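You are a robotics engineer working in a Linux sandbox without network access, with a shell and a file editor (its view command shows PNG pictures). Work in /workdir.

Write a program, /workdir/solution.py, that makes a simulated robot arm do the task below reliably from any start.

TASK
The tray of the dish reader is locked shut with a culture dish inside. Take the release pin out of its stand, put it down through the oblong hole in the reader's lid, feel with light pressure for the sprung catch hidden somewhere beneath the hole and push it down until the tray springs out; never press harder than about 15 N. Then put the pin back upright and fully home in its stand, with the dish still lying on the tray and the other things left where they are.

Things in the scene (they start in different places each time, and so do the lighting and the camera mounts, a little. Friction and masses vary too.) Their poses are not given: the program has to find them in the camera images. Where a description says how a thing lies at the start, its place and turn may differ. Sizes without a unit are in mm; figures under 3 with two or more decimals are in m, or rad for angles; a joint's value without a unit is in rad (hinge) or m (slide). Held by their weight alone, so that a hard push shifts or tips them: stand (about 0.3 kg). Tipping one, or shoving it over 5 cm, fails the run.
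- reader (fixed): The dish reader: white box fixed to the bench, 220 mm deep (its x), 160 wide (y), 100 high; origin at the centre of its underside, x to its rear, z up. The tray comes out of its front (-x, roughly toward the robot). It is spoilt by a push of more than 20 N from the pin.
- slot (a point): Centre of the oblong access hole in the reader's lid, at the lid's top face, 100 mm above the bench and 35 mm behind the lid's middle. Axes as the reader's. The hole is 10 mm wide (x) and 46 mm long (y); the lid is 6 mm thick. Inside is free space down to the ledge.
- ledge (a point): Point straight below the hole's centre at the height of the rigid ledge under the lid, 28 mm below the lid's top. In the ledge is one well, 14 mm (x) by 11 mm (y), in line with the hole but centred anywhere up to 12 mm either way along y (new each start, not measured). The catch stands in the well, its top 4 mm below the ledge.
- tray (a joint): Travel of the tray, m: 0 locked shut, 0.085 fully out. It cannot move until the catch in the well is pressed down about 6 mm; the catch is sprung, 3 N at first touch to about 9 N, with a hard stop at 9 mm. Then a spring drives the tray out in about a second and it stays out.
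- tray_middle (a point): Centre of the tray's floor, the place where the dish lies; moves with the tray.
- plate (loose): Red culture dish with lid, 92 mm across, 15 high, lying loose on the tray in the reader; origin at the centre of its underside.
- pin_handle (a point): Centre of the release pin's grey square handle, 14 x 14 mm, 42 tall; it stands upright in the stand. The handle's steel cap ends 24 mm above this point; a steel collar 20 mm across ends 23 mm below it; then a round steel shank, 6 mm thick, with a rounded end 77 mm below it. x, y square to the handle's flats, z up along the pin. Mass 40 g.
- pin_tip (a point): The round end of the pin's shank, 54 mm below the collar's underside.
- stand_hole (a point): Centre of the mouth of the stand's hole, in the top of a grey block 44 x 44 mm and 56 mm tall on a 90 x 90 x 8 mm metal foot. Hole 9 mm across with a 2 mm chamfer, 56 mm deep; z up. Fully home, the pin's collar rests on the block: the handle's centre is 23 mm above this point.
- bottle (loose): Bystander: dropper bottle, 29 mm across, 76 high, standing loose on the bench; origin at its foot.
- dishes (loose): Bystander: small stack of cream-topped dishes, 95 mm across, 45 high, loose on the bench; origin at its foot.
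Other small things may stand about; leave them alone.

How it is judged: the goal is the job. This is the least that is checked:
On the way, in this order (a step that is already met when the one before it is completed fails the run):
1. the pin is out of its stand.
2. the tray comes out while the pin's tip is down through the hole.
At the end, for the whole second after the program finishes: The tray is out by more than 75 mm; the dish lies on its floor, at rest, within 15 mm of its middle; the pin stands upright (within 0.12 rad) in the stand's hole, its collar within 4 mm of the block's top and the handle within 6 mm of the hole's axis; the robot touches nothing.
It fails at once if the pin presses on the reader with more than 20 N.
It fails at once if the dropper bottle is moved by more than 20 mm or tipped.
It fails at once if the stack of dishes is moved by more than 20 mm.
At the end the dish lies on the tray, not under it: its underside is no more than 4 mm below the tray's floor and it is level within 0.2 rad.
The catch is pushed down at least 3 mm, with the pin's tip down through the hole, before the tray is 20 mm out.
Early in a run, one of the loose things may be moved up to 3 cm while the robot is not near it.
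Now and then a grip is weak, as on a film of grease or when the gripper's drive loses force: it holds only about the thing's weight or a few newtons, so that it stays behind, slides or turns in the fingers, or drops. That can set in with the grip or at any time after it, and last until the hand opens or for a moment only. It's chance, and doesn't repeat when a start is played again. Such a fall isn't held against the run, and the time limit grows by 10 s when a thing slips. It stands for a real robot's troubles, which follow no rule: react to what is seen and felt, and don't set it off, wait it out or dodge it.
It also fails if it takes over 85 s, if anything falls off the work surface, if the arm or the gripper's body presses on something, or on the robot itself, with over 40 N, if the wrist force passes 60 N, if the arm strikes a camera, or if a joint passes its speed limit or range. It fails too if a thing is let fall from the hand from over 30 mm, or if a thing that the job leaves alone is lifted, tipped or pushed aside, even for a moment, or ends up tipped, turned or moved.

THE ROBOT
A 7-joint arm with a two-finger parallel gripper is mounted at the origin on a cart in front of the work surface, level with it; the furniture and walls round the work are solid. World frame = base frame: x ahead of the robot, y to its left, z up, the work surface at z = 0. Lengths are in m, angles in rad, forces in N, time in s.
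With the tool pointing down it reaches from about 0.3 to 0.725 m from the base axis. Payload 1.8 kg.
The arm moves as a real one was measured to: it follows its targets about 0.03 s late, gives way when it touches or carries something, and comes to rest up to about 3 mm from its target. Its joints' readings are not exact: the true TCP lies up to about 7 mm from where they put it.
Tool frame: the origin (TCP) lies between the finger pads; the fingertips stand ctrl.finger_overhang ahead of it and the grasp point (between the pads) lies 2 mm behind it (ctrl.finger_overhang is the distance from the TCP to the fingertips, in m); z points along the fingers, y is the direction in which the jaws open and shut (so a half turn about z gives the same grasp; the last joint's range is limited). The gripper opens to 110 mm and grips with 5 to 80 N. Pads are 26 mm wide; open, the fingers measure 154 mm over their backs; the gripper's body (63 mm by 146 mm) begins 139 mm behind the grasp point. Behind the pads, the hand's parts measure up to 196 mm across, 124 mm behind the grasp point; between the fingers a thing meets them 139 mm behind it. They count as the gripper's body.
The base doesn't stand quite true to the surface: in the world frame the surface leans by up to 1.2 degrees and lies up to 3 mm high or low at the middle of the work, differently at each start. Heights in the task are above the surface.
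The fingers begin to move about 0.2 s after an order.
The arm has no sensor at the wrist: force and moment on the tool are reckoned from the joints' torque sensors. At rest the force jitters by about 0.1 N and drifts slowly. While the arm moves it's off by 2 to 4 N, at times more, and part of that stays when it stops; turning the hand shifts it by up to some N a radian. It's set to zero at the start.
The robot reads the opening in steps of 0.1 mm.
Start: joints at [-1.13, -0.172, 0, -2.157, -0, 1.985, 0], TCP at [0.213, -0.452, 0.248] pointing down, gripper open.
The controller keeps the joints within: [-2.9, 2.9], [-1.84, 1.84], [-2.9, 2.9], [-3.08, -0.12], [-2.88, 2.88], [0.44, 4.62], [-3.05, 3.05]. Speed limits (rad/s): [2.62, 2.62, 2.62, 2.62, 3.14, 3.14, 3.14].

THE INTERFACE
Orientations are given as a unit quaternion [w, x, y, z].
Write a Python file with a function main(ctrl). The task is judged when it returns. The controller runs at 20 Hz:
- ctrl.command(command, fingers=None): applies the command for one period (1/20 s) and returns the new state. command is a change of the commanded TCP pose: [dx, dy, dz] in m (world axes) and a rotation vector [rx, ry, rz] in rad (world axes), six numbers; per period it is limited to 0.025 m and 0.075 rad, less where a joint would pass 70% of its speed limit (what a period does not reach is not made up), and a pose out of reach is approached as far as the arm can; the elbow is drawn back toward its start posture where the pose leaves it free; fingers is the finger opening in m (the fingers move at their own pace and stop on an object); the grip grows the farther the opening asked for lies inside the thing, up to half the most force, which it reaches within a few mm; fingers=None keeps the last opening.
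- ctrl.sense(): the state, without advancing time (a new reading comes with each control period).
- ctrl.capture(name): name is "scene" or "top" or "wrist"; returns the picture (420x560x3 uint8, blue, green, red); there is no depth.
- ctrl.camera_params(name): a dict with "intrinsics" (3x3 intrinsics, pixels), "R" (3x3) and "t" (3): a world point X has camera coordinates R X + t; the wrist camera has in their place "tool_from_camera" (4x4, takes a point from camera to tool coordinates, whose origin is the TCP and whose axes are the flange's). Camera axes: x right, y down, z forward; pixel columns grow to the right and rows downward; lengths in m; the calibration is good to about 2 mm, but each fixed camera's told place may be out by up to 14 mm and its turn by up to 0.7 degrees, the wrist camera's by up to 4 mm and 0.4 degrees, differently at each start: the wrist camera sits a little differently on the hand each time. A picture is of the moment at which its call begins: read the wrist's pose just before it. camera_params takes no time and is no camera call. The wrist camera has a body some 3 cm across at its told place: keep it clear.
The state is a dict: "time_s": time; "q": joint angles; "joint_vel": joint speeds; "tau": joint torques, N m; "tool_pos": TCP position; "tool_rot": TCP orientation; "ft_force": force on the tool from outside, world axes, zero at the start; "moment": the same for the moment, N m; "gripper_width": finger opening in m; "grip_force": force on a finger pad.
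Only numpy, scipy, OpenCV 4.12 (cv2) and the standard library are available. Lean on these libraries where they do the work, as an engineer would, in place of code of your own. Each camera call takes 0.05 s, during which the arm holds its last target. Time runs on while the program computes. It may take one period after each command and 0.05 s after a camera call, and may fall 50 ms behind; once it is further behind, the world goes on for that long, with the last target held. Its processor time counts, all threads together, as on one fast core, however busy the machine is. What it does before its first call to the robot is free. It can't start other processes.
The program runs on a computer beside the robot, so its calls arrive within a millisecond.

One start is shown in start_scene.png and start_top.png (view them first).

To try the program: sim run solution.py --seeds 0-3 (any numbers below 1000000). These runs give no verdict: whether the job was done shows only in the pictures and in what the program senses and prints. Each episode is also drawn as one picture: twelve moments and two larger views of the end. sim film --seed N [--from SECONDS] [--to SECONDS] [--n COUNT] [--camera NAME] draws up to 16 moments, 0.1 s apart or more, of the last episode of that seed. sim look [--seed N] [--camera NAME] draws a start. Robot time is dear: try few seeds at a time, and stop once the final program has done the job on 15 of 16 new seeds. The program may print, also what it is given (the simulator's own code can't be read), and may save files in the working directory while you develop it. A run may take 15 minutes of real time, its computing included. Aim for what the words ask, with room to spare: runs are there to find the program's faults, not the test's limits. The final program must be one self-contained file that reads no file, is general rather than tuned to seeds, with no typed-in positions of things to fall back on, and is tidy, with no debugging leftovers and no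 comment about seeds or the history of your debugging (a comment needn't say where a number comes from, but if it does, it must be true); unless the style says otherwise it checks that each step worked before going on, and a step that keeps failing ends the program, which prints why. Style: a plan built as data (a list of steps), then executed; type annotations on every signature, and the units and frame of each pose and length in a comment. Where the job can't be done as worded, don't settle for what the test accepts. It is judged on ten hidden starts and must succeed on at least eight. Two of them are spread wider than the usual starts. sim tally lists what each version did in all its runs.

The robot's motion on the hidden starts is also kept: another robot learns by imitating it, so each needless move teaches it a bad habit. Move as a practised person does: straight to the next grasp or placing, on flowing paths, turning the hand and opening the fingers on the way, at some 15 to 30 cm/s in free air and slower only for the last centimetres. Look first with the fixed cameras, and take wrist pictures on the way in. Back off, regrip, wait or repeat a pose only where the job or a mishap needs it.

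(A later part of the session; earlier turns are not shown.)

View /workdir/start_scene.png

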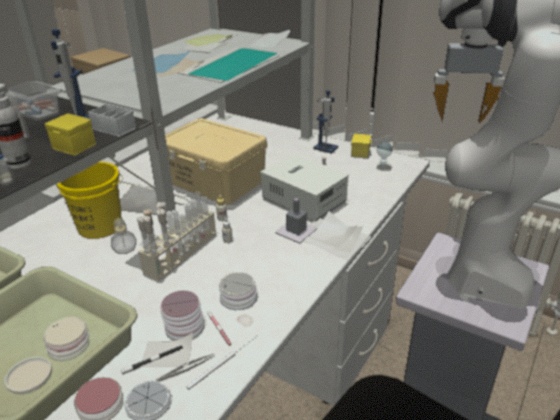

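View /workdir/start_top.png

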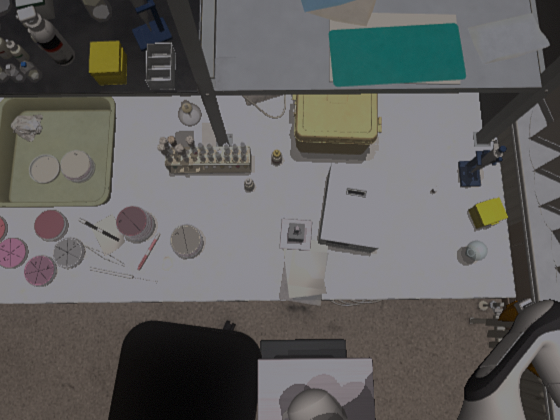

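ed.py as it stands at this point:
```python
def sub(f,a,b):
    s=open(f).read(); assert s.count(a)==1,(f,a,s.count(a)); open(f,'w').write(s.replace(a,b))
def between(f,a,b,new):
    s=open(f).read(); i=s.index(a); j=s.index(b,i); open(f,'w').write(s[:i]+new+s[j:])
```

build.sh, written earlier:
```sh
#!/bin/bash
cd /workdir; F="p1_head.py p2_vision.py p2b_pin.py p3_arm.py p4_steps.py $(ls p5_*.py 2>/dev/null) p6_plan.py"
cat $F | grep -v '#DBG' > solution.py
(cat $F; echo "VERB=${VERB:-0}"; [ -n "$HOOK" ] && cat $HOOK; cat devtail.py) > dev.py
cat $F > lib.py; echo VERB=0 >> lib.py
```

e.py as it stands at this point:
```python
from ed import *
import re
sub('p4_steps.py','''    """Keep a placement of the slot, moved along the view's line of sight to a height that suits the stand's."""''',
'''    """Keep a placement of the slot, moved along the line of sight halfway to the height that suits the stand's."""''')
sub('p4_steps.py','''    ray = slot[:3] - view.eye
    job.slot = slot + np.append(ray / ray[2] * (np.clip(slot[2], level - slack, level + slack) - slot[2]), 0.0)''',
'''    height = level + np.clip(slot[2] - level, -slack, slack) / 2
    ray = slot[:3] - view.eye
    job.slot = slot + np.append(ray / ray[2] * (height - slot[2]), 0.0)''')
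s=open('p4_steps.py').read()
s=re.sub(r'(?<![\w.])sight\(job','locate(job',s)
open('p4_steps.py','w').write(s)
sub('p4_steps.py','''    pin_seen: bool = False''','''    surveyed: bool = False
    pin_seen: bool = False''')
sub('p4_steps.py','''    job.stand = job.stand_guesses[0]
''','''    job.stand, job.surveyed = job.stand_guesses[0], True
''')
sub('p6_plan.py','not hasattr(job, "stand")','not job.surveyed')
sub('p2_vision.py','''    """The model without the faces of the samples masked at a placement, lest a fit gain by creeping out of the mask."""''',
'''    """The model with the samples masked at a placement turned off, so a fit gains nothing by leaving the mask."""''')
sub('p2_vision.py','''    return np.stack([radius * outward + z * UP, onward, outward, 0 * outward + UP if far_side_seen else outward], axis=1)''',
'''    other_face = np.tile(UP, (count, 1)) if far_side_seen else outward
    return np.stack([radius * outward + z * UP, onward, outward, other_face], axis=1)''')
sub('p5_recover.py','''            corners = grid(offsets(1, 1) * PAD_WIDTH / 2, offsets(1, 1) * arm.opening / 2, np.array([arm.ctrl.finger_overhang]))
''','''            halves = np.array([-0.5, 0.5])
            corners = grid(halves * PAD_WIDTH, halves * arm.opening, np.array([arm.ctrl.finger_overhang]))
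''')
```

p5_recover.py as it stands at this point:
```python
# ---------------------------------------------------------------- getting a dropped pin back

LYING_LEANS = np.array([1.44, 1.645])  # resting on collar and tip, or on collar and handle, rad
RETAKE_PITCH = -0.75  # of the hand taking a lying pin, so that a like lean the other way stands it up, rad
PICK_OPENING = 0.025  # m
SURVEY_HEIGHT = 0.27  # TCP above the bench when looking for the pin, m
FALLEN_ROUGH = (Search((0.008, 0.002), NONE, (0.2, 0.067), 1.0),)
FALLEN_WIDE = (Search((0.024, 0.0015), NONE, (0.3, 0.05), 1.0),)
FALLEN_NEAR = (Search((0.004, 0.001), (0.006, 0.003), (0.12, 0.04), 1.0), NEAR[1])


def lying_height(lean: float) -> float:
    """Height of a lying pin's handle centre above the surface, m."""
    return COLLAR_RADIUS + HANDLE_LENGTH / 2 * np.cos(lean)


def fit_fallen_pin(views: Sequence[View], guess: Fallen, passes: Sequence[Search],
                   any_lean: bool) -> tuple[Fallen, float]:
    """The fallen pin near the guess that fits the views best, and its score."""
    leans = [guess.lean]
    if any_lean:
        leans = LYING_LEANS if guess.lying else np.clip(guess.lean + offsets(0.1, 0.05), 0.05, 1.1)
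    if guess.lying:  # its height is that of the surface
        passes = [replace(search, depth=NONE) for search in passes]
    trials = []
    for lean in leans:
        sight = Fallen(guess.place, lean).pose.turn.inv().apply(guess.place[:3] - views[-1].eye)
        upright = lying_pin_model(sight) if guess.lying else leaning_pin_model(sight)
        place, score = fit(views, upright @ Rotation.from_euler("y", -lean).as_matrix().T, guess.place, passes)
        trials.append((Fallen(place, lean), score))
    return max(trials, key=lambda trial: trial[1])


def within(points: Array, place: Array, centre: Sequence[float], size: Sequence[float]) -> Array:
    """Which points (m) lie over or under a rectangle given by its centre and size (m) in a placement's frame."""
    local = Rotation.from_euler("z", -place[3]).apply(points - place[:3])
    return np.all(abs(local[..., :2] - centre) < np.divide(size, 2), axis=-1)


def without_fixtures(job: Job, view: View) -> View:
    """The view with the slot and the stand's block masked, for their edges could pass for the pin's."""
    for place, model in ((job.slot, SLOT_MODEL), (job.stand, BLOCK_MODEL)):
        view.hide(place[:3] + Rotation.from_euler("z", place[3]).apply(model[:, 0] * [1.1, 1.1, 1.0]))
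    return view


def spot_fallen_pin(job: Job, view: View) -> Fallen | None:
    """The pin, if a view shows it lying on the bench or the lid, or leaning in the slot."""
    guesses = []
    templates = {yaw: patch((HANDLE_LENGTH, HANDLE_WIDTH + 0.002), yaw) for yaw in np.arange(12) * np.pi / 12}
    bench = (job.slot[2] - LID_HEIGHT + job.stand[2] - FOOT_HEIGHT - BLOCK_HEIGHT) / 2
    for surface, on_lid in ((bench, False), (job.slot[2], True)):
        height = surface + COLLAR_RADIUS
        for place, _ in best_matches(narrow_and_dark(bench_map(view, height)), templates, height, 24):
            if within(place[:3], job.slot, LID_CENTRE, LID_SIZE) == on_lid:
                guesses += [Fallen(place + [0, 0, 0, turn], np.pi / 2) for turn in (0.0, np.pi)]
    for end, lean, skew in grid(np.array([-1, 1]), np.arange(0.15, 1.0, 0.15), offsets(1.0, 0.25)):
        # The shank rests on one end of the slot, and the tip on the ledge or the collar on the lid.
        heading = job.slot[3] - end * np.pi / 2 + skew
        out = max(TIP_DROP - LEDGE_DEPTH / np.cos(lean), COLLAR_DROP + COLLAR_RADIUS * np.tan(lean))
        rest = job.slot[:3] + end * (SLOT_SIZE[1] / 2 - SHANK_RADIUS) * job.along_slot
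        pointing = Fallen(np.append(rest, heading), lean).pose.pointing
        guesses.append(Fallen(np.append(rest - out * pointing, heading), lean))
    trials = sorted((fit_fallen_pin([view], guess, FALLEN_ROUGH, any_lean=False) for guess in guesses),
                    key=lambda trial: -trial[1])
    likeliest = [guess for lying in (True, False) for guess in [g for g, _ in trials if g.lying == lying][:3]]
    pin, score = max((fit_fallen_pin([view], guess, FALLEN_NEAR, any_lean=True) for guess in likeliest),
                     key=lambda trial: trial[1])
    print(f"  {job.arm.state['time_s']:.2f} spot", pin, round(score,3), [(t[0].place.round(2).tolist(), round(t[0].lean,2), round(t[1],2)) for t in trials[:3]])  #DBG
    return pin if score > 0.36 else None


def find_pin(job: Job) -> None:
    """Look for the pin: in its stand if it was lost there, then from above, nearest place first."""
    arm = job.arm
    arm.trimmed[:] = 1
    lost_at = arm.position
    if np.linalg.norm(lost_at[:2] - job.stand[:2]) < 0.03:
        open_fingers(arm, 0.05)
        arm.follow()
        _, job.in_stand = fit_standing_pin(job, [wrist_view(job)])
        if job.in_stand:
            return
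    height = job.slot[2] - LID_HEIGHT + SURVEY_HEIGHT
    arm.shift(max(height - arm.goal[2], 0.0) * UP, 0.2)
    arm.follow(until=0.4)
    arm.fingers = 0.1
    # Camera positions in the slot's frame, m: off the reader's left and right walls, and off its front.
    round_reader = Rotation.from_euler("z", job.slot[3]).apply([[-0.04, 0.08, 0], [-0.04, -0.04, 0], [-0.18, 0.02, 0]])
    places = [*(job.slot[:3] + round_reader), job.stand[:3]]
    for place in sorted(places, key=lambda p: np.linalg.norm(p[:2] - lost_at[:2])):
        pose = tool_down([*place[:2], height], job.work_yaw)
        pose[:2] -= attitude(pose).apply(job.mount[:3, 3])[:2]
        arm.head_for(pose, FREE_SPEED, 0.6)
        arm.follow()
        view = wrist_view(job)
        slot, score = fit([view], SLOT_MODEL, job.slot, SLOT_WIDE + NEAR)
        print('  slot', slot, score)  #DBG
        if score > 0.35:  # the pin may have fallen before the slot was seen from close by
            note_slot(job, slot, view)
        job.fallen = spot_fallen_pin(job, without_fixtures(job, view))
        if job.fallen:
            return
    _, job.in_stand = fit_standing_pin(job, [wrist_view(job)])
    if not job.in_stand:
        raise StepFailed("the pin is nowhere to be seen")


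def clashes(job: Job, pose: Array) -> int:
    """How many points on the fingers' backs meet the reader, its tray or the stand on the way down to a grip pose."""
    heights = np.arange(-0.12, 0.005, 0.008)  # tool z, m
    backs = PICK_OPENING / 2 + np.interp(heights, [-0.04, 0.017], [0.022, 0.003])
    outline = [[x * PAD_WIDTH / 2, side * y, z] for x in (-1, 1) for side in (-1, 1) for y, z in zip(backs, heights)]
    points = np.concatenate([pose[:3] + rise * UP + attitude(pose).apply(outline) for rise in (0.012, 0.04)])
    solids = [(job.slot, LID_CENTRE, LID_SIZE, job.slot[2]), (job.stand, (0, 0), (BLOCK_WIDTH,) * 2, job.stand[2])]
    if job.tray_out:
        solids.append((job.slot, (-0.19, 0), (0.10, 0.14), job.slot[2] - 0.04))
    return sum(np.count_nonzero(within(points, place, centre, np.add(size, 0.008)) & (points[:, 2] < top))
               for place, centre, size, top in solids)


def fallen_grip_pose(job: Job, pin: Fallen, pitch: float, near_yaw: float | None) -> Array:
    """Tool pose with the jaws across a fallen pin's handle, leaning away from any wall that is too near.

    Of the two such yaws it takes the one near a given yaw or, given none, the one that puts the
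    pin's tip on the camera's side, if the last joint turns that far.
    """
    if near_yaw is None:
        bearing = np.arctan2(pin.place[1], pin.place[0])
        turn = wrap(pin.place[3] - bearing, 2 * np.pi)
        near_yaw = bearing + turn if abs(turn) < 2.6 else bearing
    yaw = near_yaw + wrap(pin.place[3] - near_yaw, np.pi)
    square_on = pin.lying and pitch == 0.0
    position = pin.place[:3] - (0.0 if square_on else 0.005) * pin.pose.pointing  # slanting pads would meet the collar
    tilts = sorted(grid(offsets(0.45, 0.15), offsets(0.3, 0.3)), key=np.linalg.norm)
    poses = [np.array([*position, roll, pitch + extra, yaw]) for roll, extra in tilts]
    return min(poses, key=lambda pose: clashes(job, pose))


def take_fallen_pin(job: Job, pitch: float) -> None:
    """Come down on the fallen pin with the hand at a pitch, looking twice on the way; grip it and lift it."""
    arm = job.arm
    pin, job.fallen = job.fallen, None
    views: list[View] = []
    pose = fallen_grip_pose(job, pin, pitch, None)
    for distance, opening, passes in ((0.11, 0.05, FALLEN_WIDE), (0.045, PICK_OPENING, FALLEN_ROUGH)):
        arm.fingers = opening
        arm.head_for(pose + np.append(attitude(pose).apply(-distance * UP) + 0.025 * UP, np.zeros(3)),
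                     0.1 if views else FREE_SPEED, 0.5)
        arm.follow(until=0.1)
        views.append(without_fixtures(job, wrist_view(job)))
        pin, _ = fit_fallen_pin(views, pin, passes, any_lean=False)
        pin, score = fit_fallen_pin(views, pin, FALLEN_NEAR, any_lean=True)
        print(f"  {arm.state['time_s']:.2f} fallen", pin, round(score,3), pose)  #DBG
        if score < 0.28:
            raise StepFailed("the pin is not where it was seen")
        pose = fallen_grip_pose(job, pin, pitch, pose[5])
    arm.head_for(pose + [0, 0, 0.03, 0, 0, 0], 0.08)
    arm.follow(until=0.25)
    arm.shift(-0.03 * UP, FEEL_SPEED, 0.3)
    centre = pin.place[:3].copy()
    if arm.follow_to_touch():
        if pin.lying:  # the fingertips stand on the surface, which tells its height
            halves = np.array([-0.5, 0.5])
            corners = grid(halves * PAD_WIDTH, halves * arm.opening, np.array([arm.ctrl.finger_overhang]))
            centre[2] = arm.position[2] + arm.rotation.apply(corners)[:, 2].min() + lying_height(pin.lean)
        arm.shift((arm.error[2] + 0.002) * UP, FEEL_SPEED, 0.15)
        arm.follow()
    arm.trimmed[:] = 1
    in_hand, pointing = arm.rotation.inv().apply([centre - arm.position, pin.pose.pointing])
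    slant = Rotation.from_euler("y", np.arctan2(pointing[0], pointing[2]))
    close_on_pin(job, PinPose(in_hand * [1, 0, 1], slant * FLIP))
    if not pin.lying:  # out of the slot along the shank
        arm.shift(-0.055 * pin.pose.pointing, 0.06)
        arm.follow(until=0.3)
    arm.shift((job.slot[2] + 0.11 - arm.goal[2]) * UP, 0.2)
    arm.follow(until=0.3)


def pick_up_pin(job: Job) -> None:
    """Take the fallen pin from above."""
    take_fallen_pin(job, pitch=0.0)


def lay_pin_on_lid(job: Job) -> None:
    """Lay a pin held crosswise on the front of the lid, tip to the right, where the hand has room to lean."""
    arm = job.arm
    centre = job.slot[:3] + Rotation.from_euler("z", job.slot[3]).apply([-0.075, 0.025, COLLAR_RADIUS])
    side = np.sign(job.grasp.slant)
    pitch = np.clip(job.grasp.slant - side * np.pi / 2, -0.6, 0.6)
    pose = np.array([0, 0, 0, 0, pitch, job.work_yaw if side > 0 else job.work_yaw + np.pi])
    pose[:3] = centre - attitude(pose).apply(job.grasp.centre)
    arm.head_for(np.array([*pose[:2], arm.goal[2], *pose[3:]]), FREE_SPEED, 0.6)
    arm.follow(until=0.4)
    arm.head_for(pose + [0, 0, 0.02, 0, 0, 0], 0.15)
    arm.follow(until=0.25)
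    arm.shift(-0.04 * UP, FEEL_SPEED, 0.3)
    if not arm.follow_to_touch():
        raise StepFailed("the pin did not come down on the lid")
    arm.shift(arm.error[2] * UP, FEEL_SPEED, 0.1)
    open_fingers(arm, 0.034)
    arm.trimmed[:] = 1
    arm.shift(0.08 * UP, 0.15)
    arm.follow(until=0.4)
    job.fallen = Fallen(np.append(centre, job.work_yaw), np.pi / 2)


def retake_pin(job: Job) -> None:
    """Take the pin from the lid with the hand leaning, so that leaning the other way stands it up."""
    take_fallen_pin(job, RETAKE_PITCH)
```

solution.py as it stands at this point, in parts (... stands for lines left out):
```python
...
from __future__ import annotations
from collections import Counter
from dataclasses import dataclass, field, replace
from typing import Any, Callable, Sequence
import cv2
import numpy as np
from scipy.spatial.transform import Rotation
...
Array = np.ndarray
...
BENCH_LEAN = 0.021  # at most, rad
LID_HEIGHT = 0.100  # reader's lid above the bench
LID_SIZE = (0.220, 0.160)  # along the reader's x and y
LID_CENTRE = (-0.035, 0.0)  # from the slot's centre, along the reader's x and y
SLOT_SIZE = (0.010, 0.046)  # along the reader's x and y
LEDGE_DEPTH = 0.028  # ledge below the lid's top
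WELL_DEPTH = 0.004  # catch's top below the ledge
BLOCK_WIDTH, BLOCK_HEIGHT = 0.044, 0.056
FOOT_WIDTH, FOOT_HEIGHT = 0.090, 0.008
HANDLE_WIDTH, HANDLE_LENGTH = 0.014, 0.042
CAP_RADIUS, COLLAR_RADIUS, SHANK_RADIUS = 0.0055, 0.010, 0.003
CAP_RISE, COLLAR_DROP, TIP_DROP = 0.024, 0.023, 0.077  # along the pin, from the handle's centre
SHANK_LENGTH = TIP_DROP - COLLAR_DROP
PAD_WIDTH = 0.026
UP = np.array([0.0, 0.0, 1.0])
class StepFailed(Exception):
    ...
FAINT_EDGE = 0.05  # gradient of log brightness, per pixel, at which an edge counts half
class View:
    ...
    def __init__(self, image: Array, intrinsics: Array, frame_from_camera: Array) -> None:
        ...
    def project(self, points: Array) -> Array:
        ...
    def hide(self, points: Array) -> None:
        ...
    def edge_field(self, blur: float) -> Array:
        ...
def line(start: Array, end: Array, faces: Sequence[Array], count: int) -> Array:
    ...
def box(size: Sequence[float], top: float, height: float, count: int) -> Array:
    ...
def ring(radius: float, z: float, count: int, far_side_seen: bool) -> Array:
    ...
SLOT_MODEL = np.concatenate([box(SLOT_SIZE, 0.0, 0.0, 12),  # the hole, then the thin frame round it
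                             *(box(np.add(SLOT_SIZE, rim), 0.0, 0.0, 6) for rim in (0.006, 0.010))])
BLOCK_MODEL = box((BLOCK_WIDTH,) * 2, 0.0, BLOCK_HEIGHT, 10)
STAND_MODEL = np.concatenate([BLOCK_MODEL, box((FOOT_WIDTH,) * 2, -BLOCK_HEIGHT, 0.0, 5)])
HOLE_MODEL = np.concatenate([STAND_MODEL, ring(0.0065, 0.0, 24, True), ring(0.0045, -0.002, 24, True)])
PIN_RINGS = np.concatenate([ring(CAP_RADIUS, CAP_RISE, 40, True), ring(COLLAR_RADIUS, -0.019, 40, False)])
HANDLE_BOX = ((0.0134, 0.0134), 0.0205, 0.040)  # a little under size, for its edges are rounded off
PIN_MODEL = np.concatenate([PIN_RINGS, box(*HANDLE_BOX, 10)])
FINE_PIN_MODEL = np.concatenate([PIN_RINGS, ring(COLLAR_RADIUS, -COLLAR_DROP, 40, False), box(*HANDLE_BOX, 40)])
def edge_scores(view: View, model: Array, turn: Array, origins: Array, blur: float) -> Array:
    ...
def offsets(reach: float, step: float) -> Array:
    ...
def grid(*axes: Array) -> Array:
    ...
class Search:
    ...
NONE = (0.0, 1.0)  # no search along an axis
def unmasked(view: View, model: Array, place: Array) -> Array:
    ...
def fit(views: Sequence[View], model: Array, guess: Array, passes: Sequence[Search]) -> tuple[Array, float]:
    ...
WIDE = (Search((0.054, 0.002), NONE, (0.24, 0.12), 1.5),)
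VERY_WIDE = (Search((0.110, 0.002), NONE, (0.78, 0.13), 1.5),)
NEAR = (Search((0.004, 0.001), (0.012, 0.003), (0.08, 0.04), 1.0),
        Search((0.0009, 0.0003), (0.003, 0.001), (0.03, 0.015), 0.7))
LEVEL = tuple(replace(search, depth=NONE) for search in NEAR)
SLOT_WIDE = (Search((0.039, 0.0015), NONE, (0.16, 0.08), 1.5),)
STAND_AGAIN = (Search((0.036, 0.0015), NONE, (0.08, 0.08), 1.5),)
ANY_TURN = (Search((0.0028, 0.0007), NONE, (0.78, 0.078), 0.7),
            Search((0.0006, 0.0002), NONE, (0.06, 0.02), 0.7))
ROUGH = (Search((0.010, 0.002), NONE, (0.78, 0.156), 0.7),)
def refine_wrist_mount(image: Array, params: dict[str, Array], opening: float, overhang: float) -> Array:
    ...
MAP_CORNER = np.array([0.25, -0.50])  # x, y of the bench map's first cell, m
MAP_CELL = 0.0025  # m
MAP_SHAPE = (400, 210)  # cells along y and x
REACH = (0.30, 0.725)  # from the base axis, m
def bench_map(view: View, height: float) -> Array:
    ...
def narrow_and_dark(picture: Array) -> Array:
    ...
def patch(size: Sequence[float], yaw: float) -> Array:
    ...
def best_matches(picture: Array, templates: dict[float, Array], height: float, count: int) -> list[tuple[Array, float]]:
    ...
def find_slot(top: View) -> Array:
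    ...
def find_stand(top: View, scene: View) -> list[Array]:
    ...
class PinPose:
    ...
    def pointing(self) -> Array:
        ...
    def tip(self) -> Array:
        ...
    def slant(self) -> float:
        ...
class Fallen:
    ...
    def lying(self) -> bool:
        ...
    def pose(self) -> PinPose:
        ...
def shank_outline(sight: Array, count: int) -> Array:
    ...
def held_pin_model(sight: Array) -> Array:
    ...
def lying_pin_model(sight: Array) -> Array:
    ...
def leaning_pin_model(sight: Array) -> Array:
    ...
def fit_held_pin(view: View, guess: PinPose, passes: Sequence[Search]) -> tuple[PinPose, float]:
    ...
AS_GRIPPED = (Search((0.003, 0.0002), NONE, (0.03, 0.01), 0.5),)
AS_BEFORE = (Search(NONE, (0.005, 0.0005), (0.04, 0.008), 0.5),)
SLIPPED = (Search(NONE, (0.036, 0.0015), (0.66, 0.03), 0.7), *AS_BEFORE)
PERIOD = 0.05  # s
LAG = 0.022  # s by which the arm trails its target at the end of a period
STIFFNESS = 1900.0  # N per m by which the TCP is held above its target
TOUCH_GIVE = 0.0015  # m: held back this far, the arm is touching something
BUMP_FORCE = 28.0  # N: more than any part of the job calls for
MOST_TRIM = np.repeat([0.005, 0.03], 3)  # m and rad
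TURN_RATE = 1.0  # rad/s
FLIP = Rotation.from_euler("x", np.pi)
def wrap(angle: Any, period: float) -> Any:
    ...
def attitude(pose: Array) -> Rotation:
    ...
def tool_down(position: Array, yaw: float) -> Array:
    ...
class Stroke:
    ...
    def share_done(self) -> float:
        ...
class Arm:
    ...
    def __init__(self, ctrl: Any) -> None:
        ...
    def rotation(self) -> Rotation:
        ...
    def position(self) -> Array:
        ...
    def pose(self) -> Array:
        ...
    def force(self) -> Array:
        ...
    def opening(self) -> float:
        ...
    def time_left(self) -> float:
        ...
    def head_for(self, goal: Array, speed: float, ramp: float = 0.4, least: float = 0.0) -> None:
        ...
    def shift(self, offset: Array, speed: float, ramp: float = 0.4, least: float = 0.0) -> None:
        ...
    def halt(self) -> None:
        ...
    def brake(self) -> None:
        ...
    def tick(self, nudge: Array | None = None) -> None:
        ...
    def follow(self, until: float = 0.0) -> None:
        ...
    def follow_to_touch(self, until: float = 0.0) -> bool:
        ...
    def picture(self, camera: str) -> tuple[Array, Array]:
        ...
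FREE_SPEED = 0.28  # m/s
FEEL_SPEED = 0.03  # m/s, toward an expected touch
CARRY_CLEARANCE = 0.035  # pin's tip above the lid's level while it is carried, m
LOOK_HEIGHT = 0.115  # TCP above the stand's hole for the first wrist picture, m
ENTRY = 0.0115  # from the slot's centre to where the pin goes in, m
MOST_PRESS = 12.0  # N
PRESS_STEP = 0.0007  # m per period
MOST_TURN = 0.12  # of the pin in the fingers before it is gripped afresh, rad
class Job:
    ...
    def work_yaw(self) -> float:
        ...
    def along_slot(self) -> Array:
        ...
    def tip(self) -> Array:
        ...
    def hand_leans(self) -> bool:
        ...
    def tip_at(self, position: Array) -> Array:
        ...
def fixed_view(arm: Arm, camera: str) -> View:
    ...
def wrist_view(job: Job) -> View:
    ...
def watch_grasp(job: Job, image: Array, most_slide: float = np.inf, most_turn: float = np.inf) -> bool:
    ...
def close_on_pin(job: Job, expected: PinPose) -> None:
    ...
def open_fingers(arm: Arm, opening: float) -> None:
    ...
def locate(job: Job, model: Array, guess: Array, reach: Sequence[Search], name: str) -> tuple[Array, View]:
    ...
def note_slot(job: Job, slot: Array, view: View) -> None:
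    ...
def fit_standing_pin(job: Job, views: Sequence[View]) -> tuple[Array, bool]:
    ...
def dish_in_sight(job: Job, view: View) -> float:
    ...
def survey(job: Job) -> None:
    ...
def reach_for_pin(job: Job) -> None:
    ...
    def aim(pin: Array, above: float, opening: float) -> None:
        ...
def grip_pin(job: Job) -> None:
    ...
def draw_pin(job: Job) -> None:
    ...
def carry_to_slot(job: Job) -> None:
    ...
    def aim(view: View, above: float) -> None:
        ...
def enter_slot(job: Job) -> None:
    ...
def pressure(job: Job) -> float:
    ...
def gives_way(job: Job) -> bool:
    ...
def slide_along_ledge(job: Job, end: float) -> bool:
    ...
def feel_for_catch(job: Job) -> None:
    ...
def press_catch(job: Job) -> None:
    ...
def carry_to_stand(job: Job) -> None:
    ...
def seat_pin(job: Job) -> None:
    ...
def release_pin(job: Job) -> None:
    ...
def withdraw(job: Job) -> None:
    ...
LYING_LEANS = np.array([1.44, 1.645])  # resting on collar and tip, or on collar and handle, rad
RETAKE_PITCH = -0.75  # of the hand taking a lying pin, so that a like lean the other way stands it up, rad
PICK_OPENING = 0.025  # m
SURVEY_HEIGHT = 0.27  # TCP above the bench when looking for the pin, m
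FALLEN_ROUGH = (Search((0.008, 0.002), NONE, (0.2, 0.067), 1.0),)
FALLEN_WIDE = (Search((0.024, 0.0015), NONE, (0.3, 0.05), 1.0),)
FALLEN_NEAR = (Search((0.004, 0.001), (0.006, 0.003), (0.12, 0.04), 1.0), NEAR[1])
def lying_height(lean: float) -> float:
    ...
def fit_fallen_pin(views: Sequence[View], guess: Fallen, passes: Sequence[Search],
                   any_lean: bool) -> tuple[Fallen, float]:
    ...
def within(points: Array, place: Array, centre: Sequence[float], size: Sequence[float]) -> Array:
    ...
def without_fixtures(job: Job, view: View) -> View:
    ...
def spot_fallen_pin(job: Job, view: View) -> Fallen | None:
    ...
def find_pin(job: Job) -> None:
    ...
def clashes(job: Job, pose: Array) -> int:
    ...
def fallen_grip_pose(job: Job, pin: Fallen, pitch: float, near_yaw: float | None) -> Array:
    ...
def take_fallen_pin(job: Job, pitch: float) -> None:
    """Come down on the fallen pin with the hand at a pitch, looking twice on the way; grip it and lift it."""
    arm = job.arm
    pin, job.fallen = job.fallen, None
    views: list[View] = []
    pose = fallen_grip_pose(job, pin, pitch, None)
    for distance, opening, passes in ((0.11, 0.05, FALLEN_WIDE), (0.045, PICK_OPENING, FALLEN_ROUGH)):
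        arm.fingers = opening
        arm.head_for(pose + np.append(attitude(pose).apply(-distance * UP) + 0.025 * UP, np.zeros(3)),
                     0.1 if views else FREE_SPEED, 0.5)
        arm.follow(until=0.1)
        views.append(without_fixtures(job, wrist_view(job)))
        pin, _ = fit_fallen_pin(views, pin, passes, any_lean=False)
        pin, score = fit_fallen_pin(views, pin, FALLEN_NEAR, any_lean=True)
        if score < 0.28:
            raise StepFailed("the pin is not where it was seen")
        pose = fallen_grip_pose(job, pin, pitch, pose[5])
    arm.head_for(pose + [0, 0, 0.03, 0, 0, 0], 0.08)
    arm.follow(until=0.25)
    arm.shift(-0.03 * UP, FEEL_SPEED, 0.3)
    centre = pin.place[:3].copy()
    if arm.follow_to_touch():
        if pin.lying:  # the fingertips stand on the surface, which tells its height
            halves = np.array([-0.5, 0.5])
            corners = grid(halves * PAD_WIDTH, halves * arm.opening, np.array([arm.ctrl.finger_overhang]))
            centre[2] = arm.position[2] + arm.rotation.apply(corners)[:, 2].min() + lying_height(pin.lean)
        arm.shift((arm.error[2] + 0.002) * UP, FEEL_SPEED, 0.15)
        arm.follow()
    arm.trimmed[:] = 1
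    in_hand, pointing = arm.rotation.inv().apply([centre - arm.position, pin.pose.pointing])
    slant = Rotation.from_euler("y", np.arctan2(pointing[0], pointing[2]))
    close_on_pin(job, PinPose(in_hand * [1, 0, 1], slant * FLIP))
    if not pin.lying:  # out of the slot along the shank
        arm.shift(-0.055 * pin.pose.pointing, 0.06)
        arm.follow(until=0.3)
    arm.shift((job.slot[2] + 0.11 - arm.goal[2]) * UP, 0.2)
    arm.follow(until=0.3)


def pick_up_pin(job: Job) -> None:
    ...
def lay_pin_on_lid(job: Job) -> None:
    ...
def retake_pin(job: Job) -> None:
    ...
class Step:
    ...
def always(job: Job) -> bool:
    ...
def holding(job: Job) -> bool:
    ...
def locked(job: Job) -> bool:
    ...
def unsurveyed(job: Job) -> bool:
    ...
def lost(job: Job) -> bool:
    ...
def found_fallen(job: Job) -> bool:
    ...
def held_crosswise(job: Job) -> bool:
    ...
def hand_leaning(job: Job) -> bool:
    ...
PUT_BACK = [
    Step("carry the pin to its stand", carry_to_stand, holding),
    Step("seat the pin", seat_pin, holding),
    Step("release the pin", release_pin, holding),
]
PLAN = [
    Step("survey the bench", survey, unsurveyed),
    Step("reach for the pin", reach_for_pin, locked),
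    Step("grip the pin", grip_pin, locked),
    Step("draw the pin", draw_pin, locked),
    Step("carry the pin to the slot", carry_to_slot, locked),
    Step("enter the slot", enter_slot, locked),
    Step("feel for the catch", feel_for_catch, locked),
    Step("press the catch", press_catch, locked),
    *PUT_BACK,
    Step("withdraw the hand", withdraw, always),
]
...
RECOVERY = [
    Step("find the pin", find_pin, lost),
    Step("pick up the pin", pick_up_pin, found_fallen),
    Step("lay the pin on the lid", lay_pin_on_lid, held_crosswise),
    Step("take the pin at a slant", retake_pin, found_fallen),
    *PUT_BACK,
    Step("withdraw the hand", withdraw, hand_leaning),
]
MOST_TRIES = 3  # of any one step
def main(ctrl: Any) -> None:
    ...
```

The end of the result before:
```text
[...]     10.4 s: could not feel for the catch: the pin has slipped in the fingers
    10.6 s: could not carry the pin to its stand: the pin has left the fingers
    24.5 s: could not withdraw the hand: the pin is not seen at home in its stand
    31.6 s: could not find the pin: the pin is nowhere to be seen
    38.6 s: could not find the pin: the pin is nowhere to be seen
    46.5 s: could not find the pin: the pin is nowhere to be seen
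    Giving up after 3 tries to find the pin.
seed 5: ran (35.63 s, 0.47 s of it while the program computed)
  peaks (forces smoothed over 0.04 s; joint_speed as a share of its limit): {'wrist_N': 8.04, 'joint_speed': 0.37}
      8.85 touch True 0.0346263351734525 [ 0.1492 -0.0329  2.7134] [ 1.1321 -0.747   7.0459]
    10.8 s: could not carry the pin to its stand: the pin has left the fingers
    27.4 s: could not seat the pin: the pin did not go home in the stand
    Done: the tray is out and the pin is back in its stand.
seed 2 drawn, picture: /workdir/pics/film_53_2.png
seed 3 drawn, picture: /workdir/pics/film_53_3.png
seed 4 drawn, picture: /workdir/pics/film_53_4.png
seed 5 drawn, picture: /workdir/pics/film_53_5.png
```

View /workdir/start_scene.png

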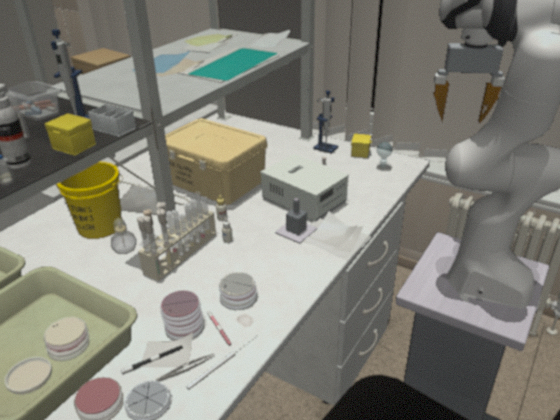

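```bash
cd /workdir; sed -n '/^seed 4: ran/,/^seed 5: ran/p' o2.txt | cut -c1-200 | tail -52;  sed -n '/^seed 5: ran/,$p' o2.txt | cut -c1-200 | tail -42; sim film --seed 4 --from 14 --to 25 --n 16 --camera wrist
```

View /workdir/pics/film_53_4.png

```text
      7.15 grasp [0.399  0.     0.5008] -0.002 [ 0.245   0.     77.5006] 0.528
      9.35 touch True 0.028446740107075416 [0.3949 0.3462 2.8924] [-0.3384  2.6269  8.1247]
      9.85 grasp [0.398  0.     1.0008] -0.002 [ 0.244   0.     78.0006] 0.437
      10.05 grasp [ 0.3098 -0.     -3.0106] 0.03 [ 2.6195  0.     73.9547] 0.266
      10.40 grasp [ 22.6991  -0.     -35.9327] -0.554 [-17.81     0.      29.5502] 0.239
    10.4 s: could not feel for the catch: the pin has slipped in the fingers
      10.40 grasp [ 22.6706  -0.     -36.5405] -0.546 [-17.3134   0.      29.2644] 0.171
    10.6 s: could not carry the pin to its stand: the pin has left the fingers
      slot [ 0.6435 -0.1596  0.1015 -0.27  ] 0.6050412058830261
      12.40 spot Fallen(place=array([ 0.6518, -0.1052,  0.1283, -1.7458]), lean=np.float64(0.5)) 0.462 [([0.65, -0.11, 0.12, -1.79], np.float64(0.9), 0.35), ([0.65, -0.1, 0.11, 4.38], 1.57, 0.34), ([0
      13.72 fallen Fallen(place=array([ 0.6543, -0.1026,  0.1193, -1.9258]), lean=np.float64(0.5)) 0.403 [ 0.6522 -0.1028  0.1327  0.      0.     -1.7458]
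      14.87 fallen Fallen(place=array([ 0.6546, -0.1012,  0.1123, -1.9008]), lean=np.float64(0.55)) 0.384 [ 0.6552 -0.1004  0.1237  0.      0.     -1.9258]
      17.47 gripped 0.011592 39.99959662556648 [5.4656 0.     5.1243] 0.5802592010349199 0.2906366288661957
      19.12 grasp [5.3411 0.     5.254 ] 0.556 [45.9981  0.     70.6452] 0.299
      20.92 grasp [6.5075 0.     6.8493] 0.572 [48.2056  0.     71.5816] 0.298
      21.02 stand [ 0.4434  0.1369  0.068  -0.08  ] 0.339 [  1.7381  -1.1829   2.     -15.    ] [0.4408 0.1364 0.0974]
      23.22 seat 0.057822160151063035 [0.9651 1.0382 3.0262] [-0.3751  0.9661  8.619 ]
      24.47 pin [ 0.4446  0.1378  0.091  -0.236 ] 0.033
    24.5 s: could not withdraw the hand: the pin is not seen at home in its stand
      slot [ 0.6059 -0.2169  0.0868 -0.54  ] 0.0
      26.37 spot Fallen(place=array([0.6433, 0.1607, 0.0129, 2.5838]), lean=np.float64(1.44)) 0.142 [([0.5, 0.33, 0.01, 5.5], 1.57, 0.12), ([0.65, 0.16, 0.01, 5.89], 1.57, 0.12), ([0.64, 0.16, 0.01, 2
      slot [ 0.6418 -0.1597  0.1028 -0.245 ] 0.7369575500488281
      28.38 spot Fallen(place=array([ 0.6874, -0.1294,  0.1165, -3.1668]), lean=np.float64(0.9500000000000001)) 0.341 [([0.72, -0.0, 0.01, 0.07], 1.57, 0.18), ([0.68, -0.13, 0.13, -3.02], np.float64(0
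      slot [ 0.643  -0.1598  0.0974 -0.245 ] 0.7076556086540222
      29.81 spot Fallen(place=array([0.3501, 0.2122, 0.0123, 5.5098]), lean=np.float64(1.645)) 0.282 [([0.35, 0.21, 0.01, 5.56], 1.57, 0.24), ([0.35, 0.21, 0.01, 2.42], 1.57, 0.23), ([0.35, 0.08, 0.01
      slot [ 0.643  -0.1597  0.1017 -0.245 ] 0.752295196056366
      31.56 spot Fallen(place=array([0.3411, 0.0772, 0.0134, 5.5648]), lean=np.float64(1.44)) 0.265 [([0.34, 0.08, 0.01, 5.56], 1.57, 0.22), ([0.38, 0.04, 0.01, 2.55], 1.57, 0.21), ([0.32, 0.09, 0.01,
      31.56 pin [ 0.4413  0.1373  0.091  -0.548 ] 0.003
    31.6 s: could not find the pin: the pin is nowhere to be seen
      slot [ 0.6431 -0.1597  0.0978 -0.245 ] 0.7061797976493835
      33.57 spot Fallen(place=array([0.348 , 0.2118, 0.0125, 5.5128]), lean=np.float64(1.645)) 0.276 [([0.35, 0.21, 0.01, 5.5], 1.57, 0.24), ([0.35, 0.21, 0.01, 2.42], 1.57, 0.22), ([0.35, 0.08, 0.01,
      slot [ 0.6433 -0.1594  0.1009 -0.245 ] 0.7343916893005371
      35.16 spot Fallen(place=array([0.3763, 0.0427, 0.0132, 2.621 ]), lean=np.float64(1.44)) 0.241 [([0.38, 0.04, 0.01, 2.55], 1.57, 0.21), ([0.38, 0.04, 0.01, 5.83], 1.57, 0.19), ([0.32, 0.09, 0.01,
      slot [ 0.6432 -0.16    0.0995 -0.245 ] 0.7351498007774353
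      36.81 spot Fallen(place=array([ 0.6863, -0.1293,  0.1179, -3.1668]), lean=np.float64(0.9500000000000001)) 0.345 [([0.72, -0.0, 0.01, 0.06], 1.57, 0.19), ([0.68, -0.13, 0.12, -3.02], np.float64(0
      slot [ 0.6046 -0.2169  0.0867 -0.515 ] 0.0
      38.58 spot Fallen(place=array([0.643 , 0.161 , 0.0129, 2.6138]), lean=np.float64(1.44)) 0.146 [([0.5, 0.33, 0.01, 5.5], 1.57, 0.12), ([0.64, 0.16, 0.01, 5.89], 1.57, 0.11), ([0.64, 0.16, 0.01, 2
      38.58 pin [ 0.4455  0.1392  0.091  -0.412 ] 0.094
    38.6 s: could not find the pin: the pin is nowhere to be seen
      slot [ 0.6046 -0.2169  0.0867 -0.515 ] 0.0
      40.84 spot Fallen(place=array([0.7275, 0.1105, 0.0129, 4.5716]), lean=np.float64(1.645)) 0.153 [([0.5, 0.33, 0.01, 5.5], 1.57, 0.12), ([0.65, 0.16, 0.01, 5.89], 1.57, 0.12), ([0.73, 0.11, 0.01, 
      slot [ 0.6436 -0.1605  0.0987 -0.245 ] 0.7165583968162537
      43.01 spot Fallen(place=array([ 0.6837, -0.1327,  0.1205, -3.1668]), lean=np.float64(0.9500000000000001)) 0.347 [([0.72, -0.0, 0.01, 0.07], 1.57, 0.19), ([0.68, -0.14, 0.12, -3.02], np.float64(0
      slot [ 0.643  -0.1605  0.0954 -0.245 ] 0.7253293991088867
      44.77 spot Fallen(place=array([0.3466, 0.2119, 0.0118, 5.5078]), lean=np.float64(1.645)) 0.281 [([0.34, 0.21, 0.01, 5.5], 1.57, 0.25), ([0.35, 0.21, 0.01, 2.42], 1.57, 0.22), ([0.35, 0.08, 0.01,
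      slot [ 0.6436 -0.1591  0.0987 -0.245 ] 0.7437288761138916
      46.48 spot Fallen(place=array([0.3751, 0.043 , 0.0127, 2.603 ]), lean=np.float64(1.44)) 0.245 [([0.38, 0.04, 0.01, 2.62], 1.57, 0.21), ([0.38, 0.04, 0.01, 5.83], 1.57, 0.19), ([0.32, 0.09, 0.01,
      46.48 pin [0.4453 0.1378 0.091  0.154 ] 0.004
    46.5 s: could not find the pin: the pin is nowhere to be seen
    Giving up after 3 tries to find the pin.
    id 99f00
seed 5: ran (35.63 s, 0.47 s of it while the program computed)
      3.45 pin [ 0.6086  0.0615  0.082  -0.139 ] 0.418
      4.55 gripped 0.011868 41.69089649352827 [-0.2    0.    -0.004] -0.02 0.3984908163547516
      5.00 grasp [-0.1859 -0.     -0.5054] -0.028 [-2.3416  0.     76.4644] 0.43
      6.15 slot [ 0.6335 -0.116   0.092  -0.125 ] 0.719 [ 0.6281 -0.0751  0.212 ]
      6.15 grasp [-0.19   -0.     -0.5039] -0.02 [-1.7299  0.     76.4807] 0.519
      6.45 slot [ 0.6335 -0.1163  0.0927 -0.14  ] 0.646 [ 0.63   -0.0951  0.1319]
      6.45 grasp [-0.2    0.    -0.004] -0.02 [-1.7399  0.     76.9806] 0.52
      8.85 touch True 0.0346263351734525 [ 0.1492 -0.0329  2.7134] [ 1.1321 -0.747   7.0459]
      9.10 grasp [-0.2    0.    -0.004] -0.02 [-1.7399  0.     76.9806] 0.505
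      9.10 found at -11.459000389574964 34.626335173452496
      9.60 red 0.0 8.8 6.9 8.8
      9.70 red 0.031 8.8 7.0 8.4
      9.80 red 0.104 8.8 7.0 8.4
      9.90 red 0.171 8.8 7.0 8.4
      10.00 red 0.193 8.8 7.0 8.4
      10.10 red 0.191 8.8 7.0 8.3
      10.20 red 0.192 8.8 7.0 8.2
    10.8 s: could not carry the pin to its stand: the pin has left the fingers
      slot [ 0.6344 -0.1158  0.0877 -0.125 ] 0.5243449211120605
      12.50 spot Fallen(place=array([ 0.6423, -0.1576,  0.1279,  1.6648]), lean=np.float64(0.25)) 0.561 [([0.64, -0.16, 0.14, 1.83], np.float64(0.3), 0.47), ([0.64, -0.16, 0.14, 1.74], np.float64(0.3)
      16.60 fallen Fallen(place=array([ 0.6408, -0.1557,  0.1369,  1.9948]), lean=np.float64(0.3)) 0.494 [ 0.6425 -0.1588  0.1328  0.      0.      1.6648]
      17.60 fallen Fallen(place=array([ 0.6404, -0.1553,  0.1339,  1.9428]), lean=np.float64(0.35)) 0.501 [ 0.6414 -0.1571  0.1417  0.      0.      1.9948]
      19.95 gripped 0.013248 39.9887756174121 [1.7862 0.     4.149 ] 0.3504898929756507 0.3184290826320648
      21.60 grasp [1.753  0.     4.1631] 0.342 [27.6122  0.     76.6911] 0.334
      26.00 grasp [1.8524 0.     4.1199] 0.366 [29.4446  0.     76.0064] 0.324
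      26.10 stand [ 0.6087  0.0639  0.057  -0.076 ] 0.499 [  0.1214   1.6865  -2.     -15.    ] [0.6082 0.062  0.092 ]
      26.80 seat -0.005797283611174452 [0.3805 0.6319 1.6513] [ 1.0687 -1.203   4.0864]
    27.4 s: could not seat the pin: the pin did not go home in the stand
      27.70 grasp [ 1.6146 -0.      3.6794] 0.35 [28.0531  0.     75.9981] 0.31
      28.20 grasp [2.3314 0.     4.999 ] 0.39 [31.6408  0.     76.2026] 0.336
      29.50 grasp [2.7381 0.     5.3561] 0.43 [34.8714  0.     75.3307] 0.413
      29.60 stand [ 0.6087  0.0637  0.058  -0.076 ] 0.502 [-0.0606 -0.1689  1.      0.    ] [0.608  0.0604 0.0902]
      30.40 stand [ 0.6077  0.063   0.058  -0.061 ] 0.522 [0.6158 0.1192 0.1896]
      32.85 seat 0.04937400876167151 [0.7245 0.0272 2.4415] [ 0.8652 -4.8667  6.9479]
      34.05 pin [0.6089 0.0646 0.081  0.193 ] 0.45
    Done: the tray is out and the pin is back in its stand.
    id 2863b
seed 2 drawn, picture: /workdir/pics/film_53_2.png
seed 3 drawn, picture: /workdir/pics/film_53_3.png
seed 4 drawn, picture: /workdir/pics/film_53_4.png
seed 5 drawn, picture: /workdir/pics/film_53_5.png
4 run
picture: /workdir/pics/part_2_4.png
```

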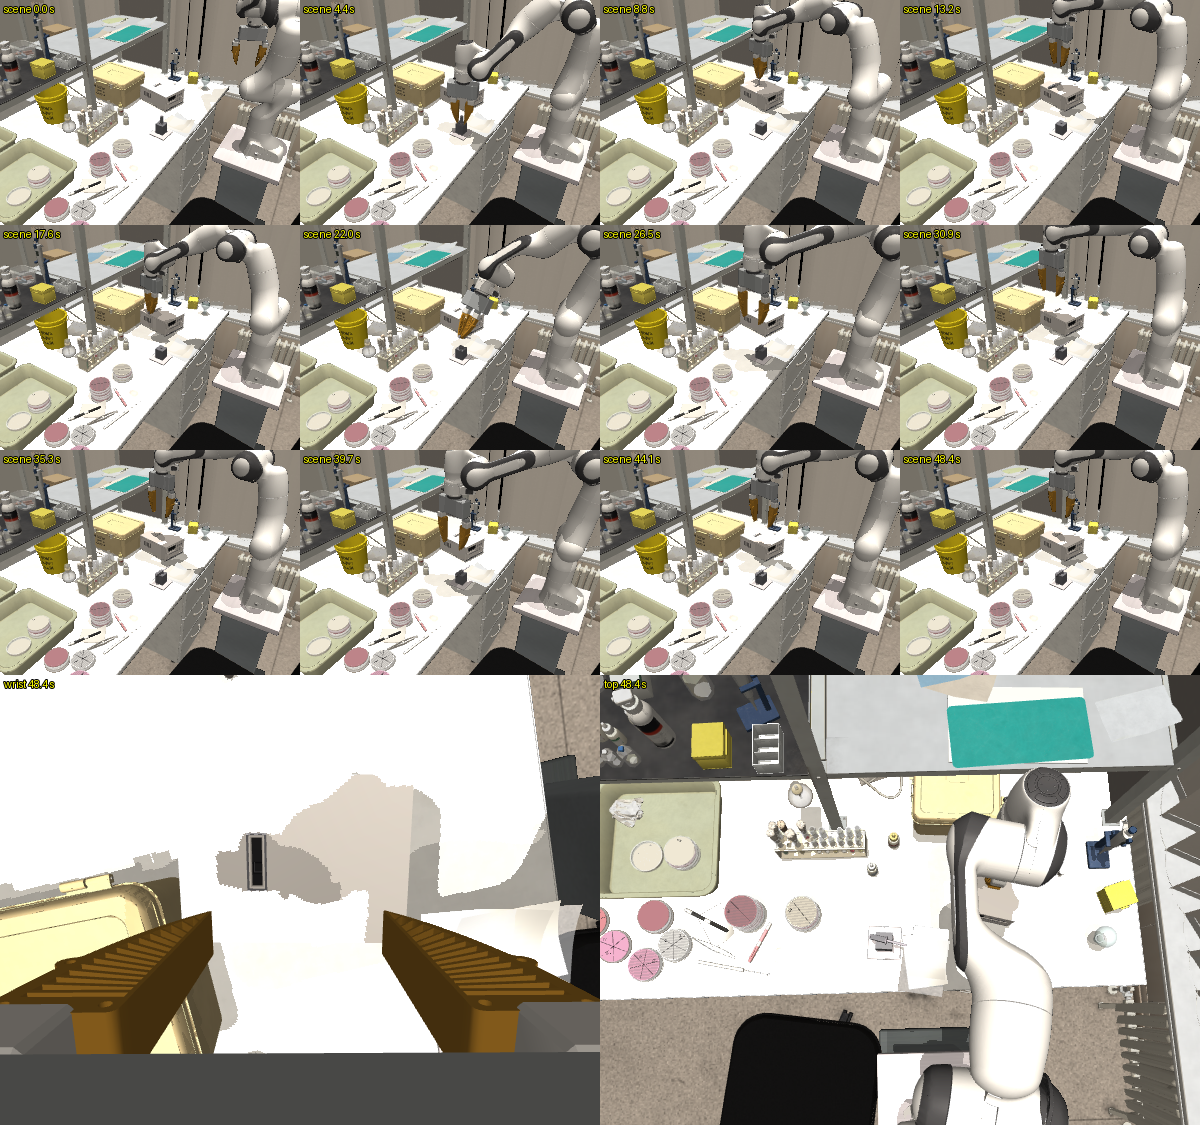

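View /workdir/pics/part_2_4.png

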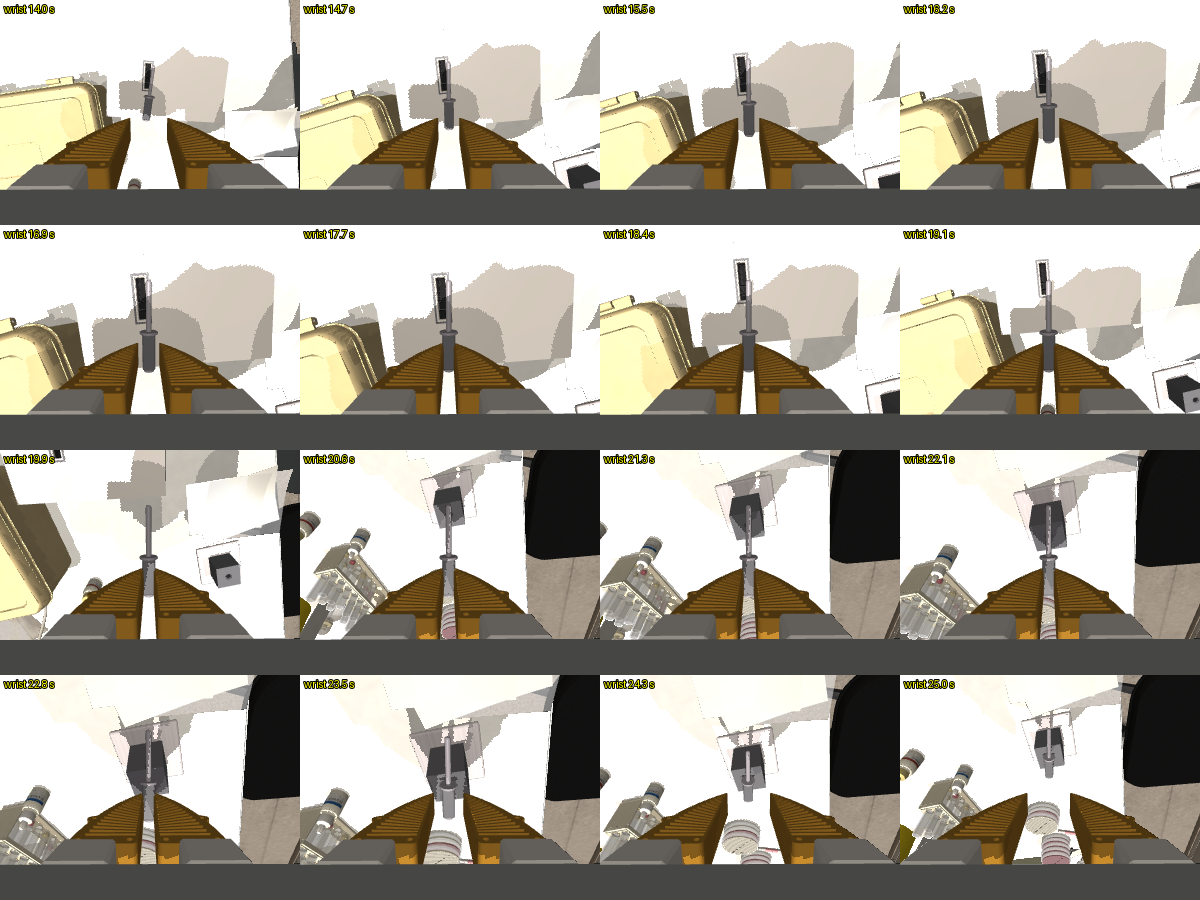

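```bash
cd /workdir; cat > e.py <<'EOF'
from ed import *
sub('p5_recover.py','''        pin, score = fit_fallen_pin(views, pin, FALLEN_NEAR, any_lean=True)
''','''        pin, score = fit_fallen_pin(views, pin, FALLEN_NEAR, any_lean=True)
        if not pin.lying and pin.place[2] - COLLAR_DROP * np.cos(pin.lean) < job.slot[2]:
            # A leaning pin has its collar above the lid, so this one lies flat beside the slot.
            flat = Fallen(np.array([*pin.place[:2], job.slot[2] + COLLAR_RADIUS, pin.place[3]]), np.pi / 2)
            pin, score = fit_fallen_pin(views, flat, FALLEN_ROUGH + FALLEN_NEAR, any_lean=True)
''')
EOF
python3 e.py; HOOK=hook1.py ./build.sh; sim run dev.py --seeds 4 > o2.txt; grep -v ' red \| grasp' o2.txt | cut -c1-190 | tail -42; ./build.sh
```

```text
seed 4: ran (50.87 s, 0.52 s of it while the program computed)
  peaks (forces smoothed over 0.04 s; joint_speed as a share of its limit): {'wrist_N': 9.21, 'joint_speed': 0.5}
  printed:
      survey [ 0.625  -0.1625  0.1    -0.3   ] [0.432  0.1355 0.064  0.    ] [1.5823 0.9874] [1.6029 1.0609]
      2.75 stand [ 0.4414  0.1378  0.067  -0.065 ] 0.543 [0.4287 0.1269 0.1797]
      2.85 pin [0.4426 0.1378 0.09   0.325 ] 0.375
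      3.50 stand [ 0.4417  0.138   0.066  -0.065 ] 0.502 [0.4396 0.1378 0.1448]
      3.60 pin [0.4426 0.1378 0.089  0.267 ] 0.379
      4.70 gripped 0.011868 39.99538361582381 [0.4   0.    0.004] -0.01 0.403927206993103
      6.90 slot [ 0.6433 -0.1598  0.1    -0.245 ] 0.748 [ 0.6275 -0.1201  0.2111]
      7.15 slot [ 0.6432 -0.1598  0.1005 -0.245 ] 0.754 [ 0.6368 -0.1324  0.1354]
      9.35 touch True 0.028446740107075416 [0.3949 0.3462 2.8924] [-0.3384  2.6269  8.1247]
    10.4 s: could not feel for the catch: the pin has slipped in the fingers
    10.6 s: could not carry the pin to its stand: the pin has left the fingers
      slot [ 0.6435 -0.1596  0.1015 -0.27  ] 0.6050412058830261
      12.40 spot Fallen(place=array([ 0.6518, -0.1052,  0.1283, -1.7458]), lean=np.float64(0.5)) 0.462 [([0.65, -0.11, 0.12, -1.79], np.float64(0.9), 0.35), ([0.65, -0.1, 0.11, 4.38], 1.57, 
      13.55 fallen Fallen(place=array([ 0.6543, -0.1023,  0.1118, -1.9108]), lean=np.float64(1.44)) 0.385 [ 0.6522 -0.1028  0.1327  0.      0.     -1.7458]
      14.85 fallen Fallen(place=array([ 0.654 , -0.1036,  0.1118, -1.8958]), lean=np.float64(1.645)) 0.286 [ 0.6543 -0.1023  0.1118  0.      0.     -1.9108]
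      17.20 gripped 0.011592 40.09288201741583 [0.2834 0.     8.9456] 1.6051127842572448 0.3791275918483734
      22.35 fallen Fallen(place=array([ 0.5771, -0.1145,  0.1118, -1.8408]), lean=np.float64(1.645)) 0.452 [ 0.5792 -0.1107  0.1118  0.     -0.75   -1.8408]
      23.40 fallen Fallen(place=array([ 0.5771, -0.1145,  0.1118, -1.8408]), lean=np.float64(1.645)) 0.465 [ 0.5784 -0.1097  0.1114  0.     -0.75   -1.8408]
      25.75 gripped 0.011453999999999999 40.16065024425188 [-4.7194  0.     14.745 ] 0.9101891553242751 0.5317675471305847
      28.85 stand [ 0.4437  0.1377  0.068  -0.065 ] 0.46 [ 2.0607 -0.345   2.      0.    ] [0.4407 0.1372 0.0972]
      30.95 seat 0.05478280773908788 [0.556  1.1218 2.9552] [-0.8243  2.1789  4.3897]
      32.20 pin [ 0.4456  0.1382  0.091  -0.317 ] 0.362
      33.50 stand [ 0.4433  0.138   0.064  -0.08  ] 0.455 [0.442  0.1352 0.1799]
      33.60 pin [ 0.4445  0.1385  0.087  -0.218 ] 0.376
      34.10 stand [ 0.4432  0.1375  0.066  -0.065 ] 0.455 [0.4437 0.137  0.147 ]
      34.20 pin [ 0.4448  0.1377  0.089  -0.397 ] 0.364
      35.30 gripped 0.011316 39.992487384556625 [ 0.8    0.    -0.008] 0.01 0.39229604601860046
      37.50 slot [ 0.6434 -0.1595  0.0988 -0.245 ] 0.75 [ 0.6431 -0.1127  0.2127]
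      37.80 slot [ 0.6433 -0.1598  0.0997 -0.245 ] 0.769 [ 0.6522 -0.1336  0.1357]
      39.95 touch True 0.027918667884754444 [0.2547 0.0355 1.9219] [-0.3442  4.1119  5.247 ]
      41.40 found at 6.59010375839074 31.91866788475445
      45.90 stand [ 0.4444  0.1367  0.066  -0.065 ] 0.362 [ 1.2 -0.8  0.   0. ] [0.4428 0.1379 0.0992]
      48.00 seat 0.054860400418889496 [0.8059 0.2364 2.9814] [0.2076 3.0494 9.4212]
      49.20 pin [ 0.4456  0.1381  0.089  -0.163 ] 0.409
    Done: the tray is out and the pin is back in its stand.
    id 99f00
seed 4 drawn, picture: /workdir/pics/film_54_4.png
1 run
```

```bash
cd /workdir; sed -i 's/if score < 0.28:/if score < 0.24:/' p5_recover.py; ./build.sh; md5sum solution.py; sim run solution.py --seeds 200-205
```

```text
c9a5c2bfdc998f285bc6446f2493ba48  solution.py
seed 200: ran (17.15 s)
  peaks (forces smoothed over 0.04 s; joint_speed as a share of its limit): {'wrist_N': 8.16, 'joint_speed': 0.39}
  printed:
    Done: the tray is out and the pin is back in its stand.
seed 201: ran (18.95 s)
  peaks (forces smoothed over 0.04 s; joint_speed as a share of its limit): {'wrist_N': 7.98, 'joint_speed': 0.42}
  printed:
    Done: the tray is out and the pin is back in its stand.
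seed 202: ran (19.35 s)
  peaks (forces smoothed over 0.04 s; joint_speed as a share of its limit): {'wrist_N': 8.59, 'joint_speed': 0.3}
  printed:
    Done: the tray is out and the pin is back in its stand.
seed 203: ran (19.45 s)
  peaks (forces smoothed over 0.04 s; joint_speed as a share of its limit): {'wrist_N': 7.43, 'joint_speed': 0.31}
  printed:
    Done: the tray is out and the pin is back in its stand.
seed 204: ran (20.25 s)
  peaks (forces smoothed over 0.04 s; joint_speed as a share of its limit): {'wrist_N': 7.54, 'joint_speed': 0.34}
  printed:
    Done: the tray is out and the pin is back in its stand.
seed 205: ran (19.5 s)
  peaks (forces smoothed over 0.04 s; joint_speed as a share of its limit): {'wrist_N': 7.98, 'joint_speed': 0.35}
  printed:
    Done: the tray is out and the pin is back in its stand.
seed 200 drawn, picture: /workdir/pics/film_60_200.png
seed 201 drawn, picture: /workdir/pics/film_60_201.png
seed 202 drawn, picture: /workdir/pics/film_60_202.png
seed 203 drawn, picture: /workdir/pics/film_60_203.png
seed 204 drawn, picture: /workdir/pics/film_60_204.png
seed 205 drawn, picture: /workdir/pics/film_60_205.png
6 run
```

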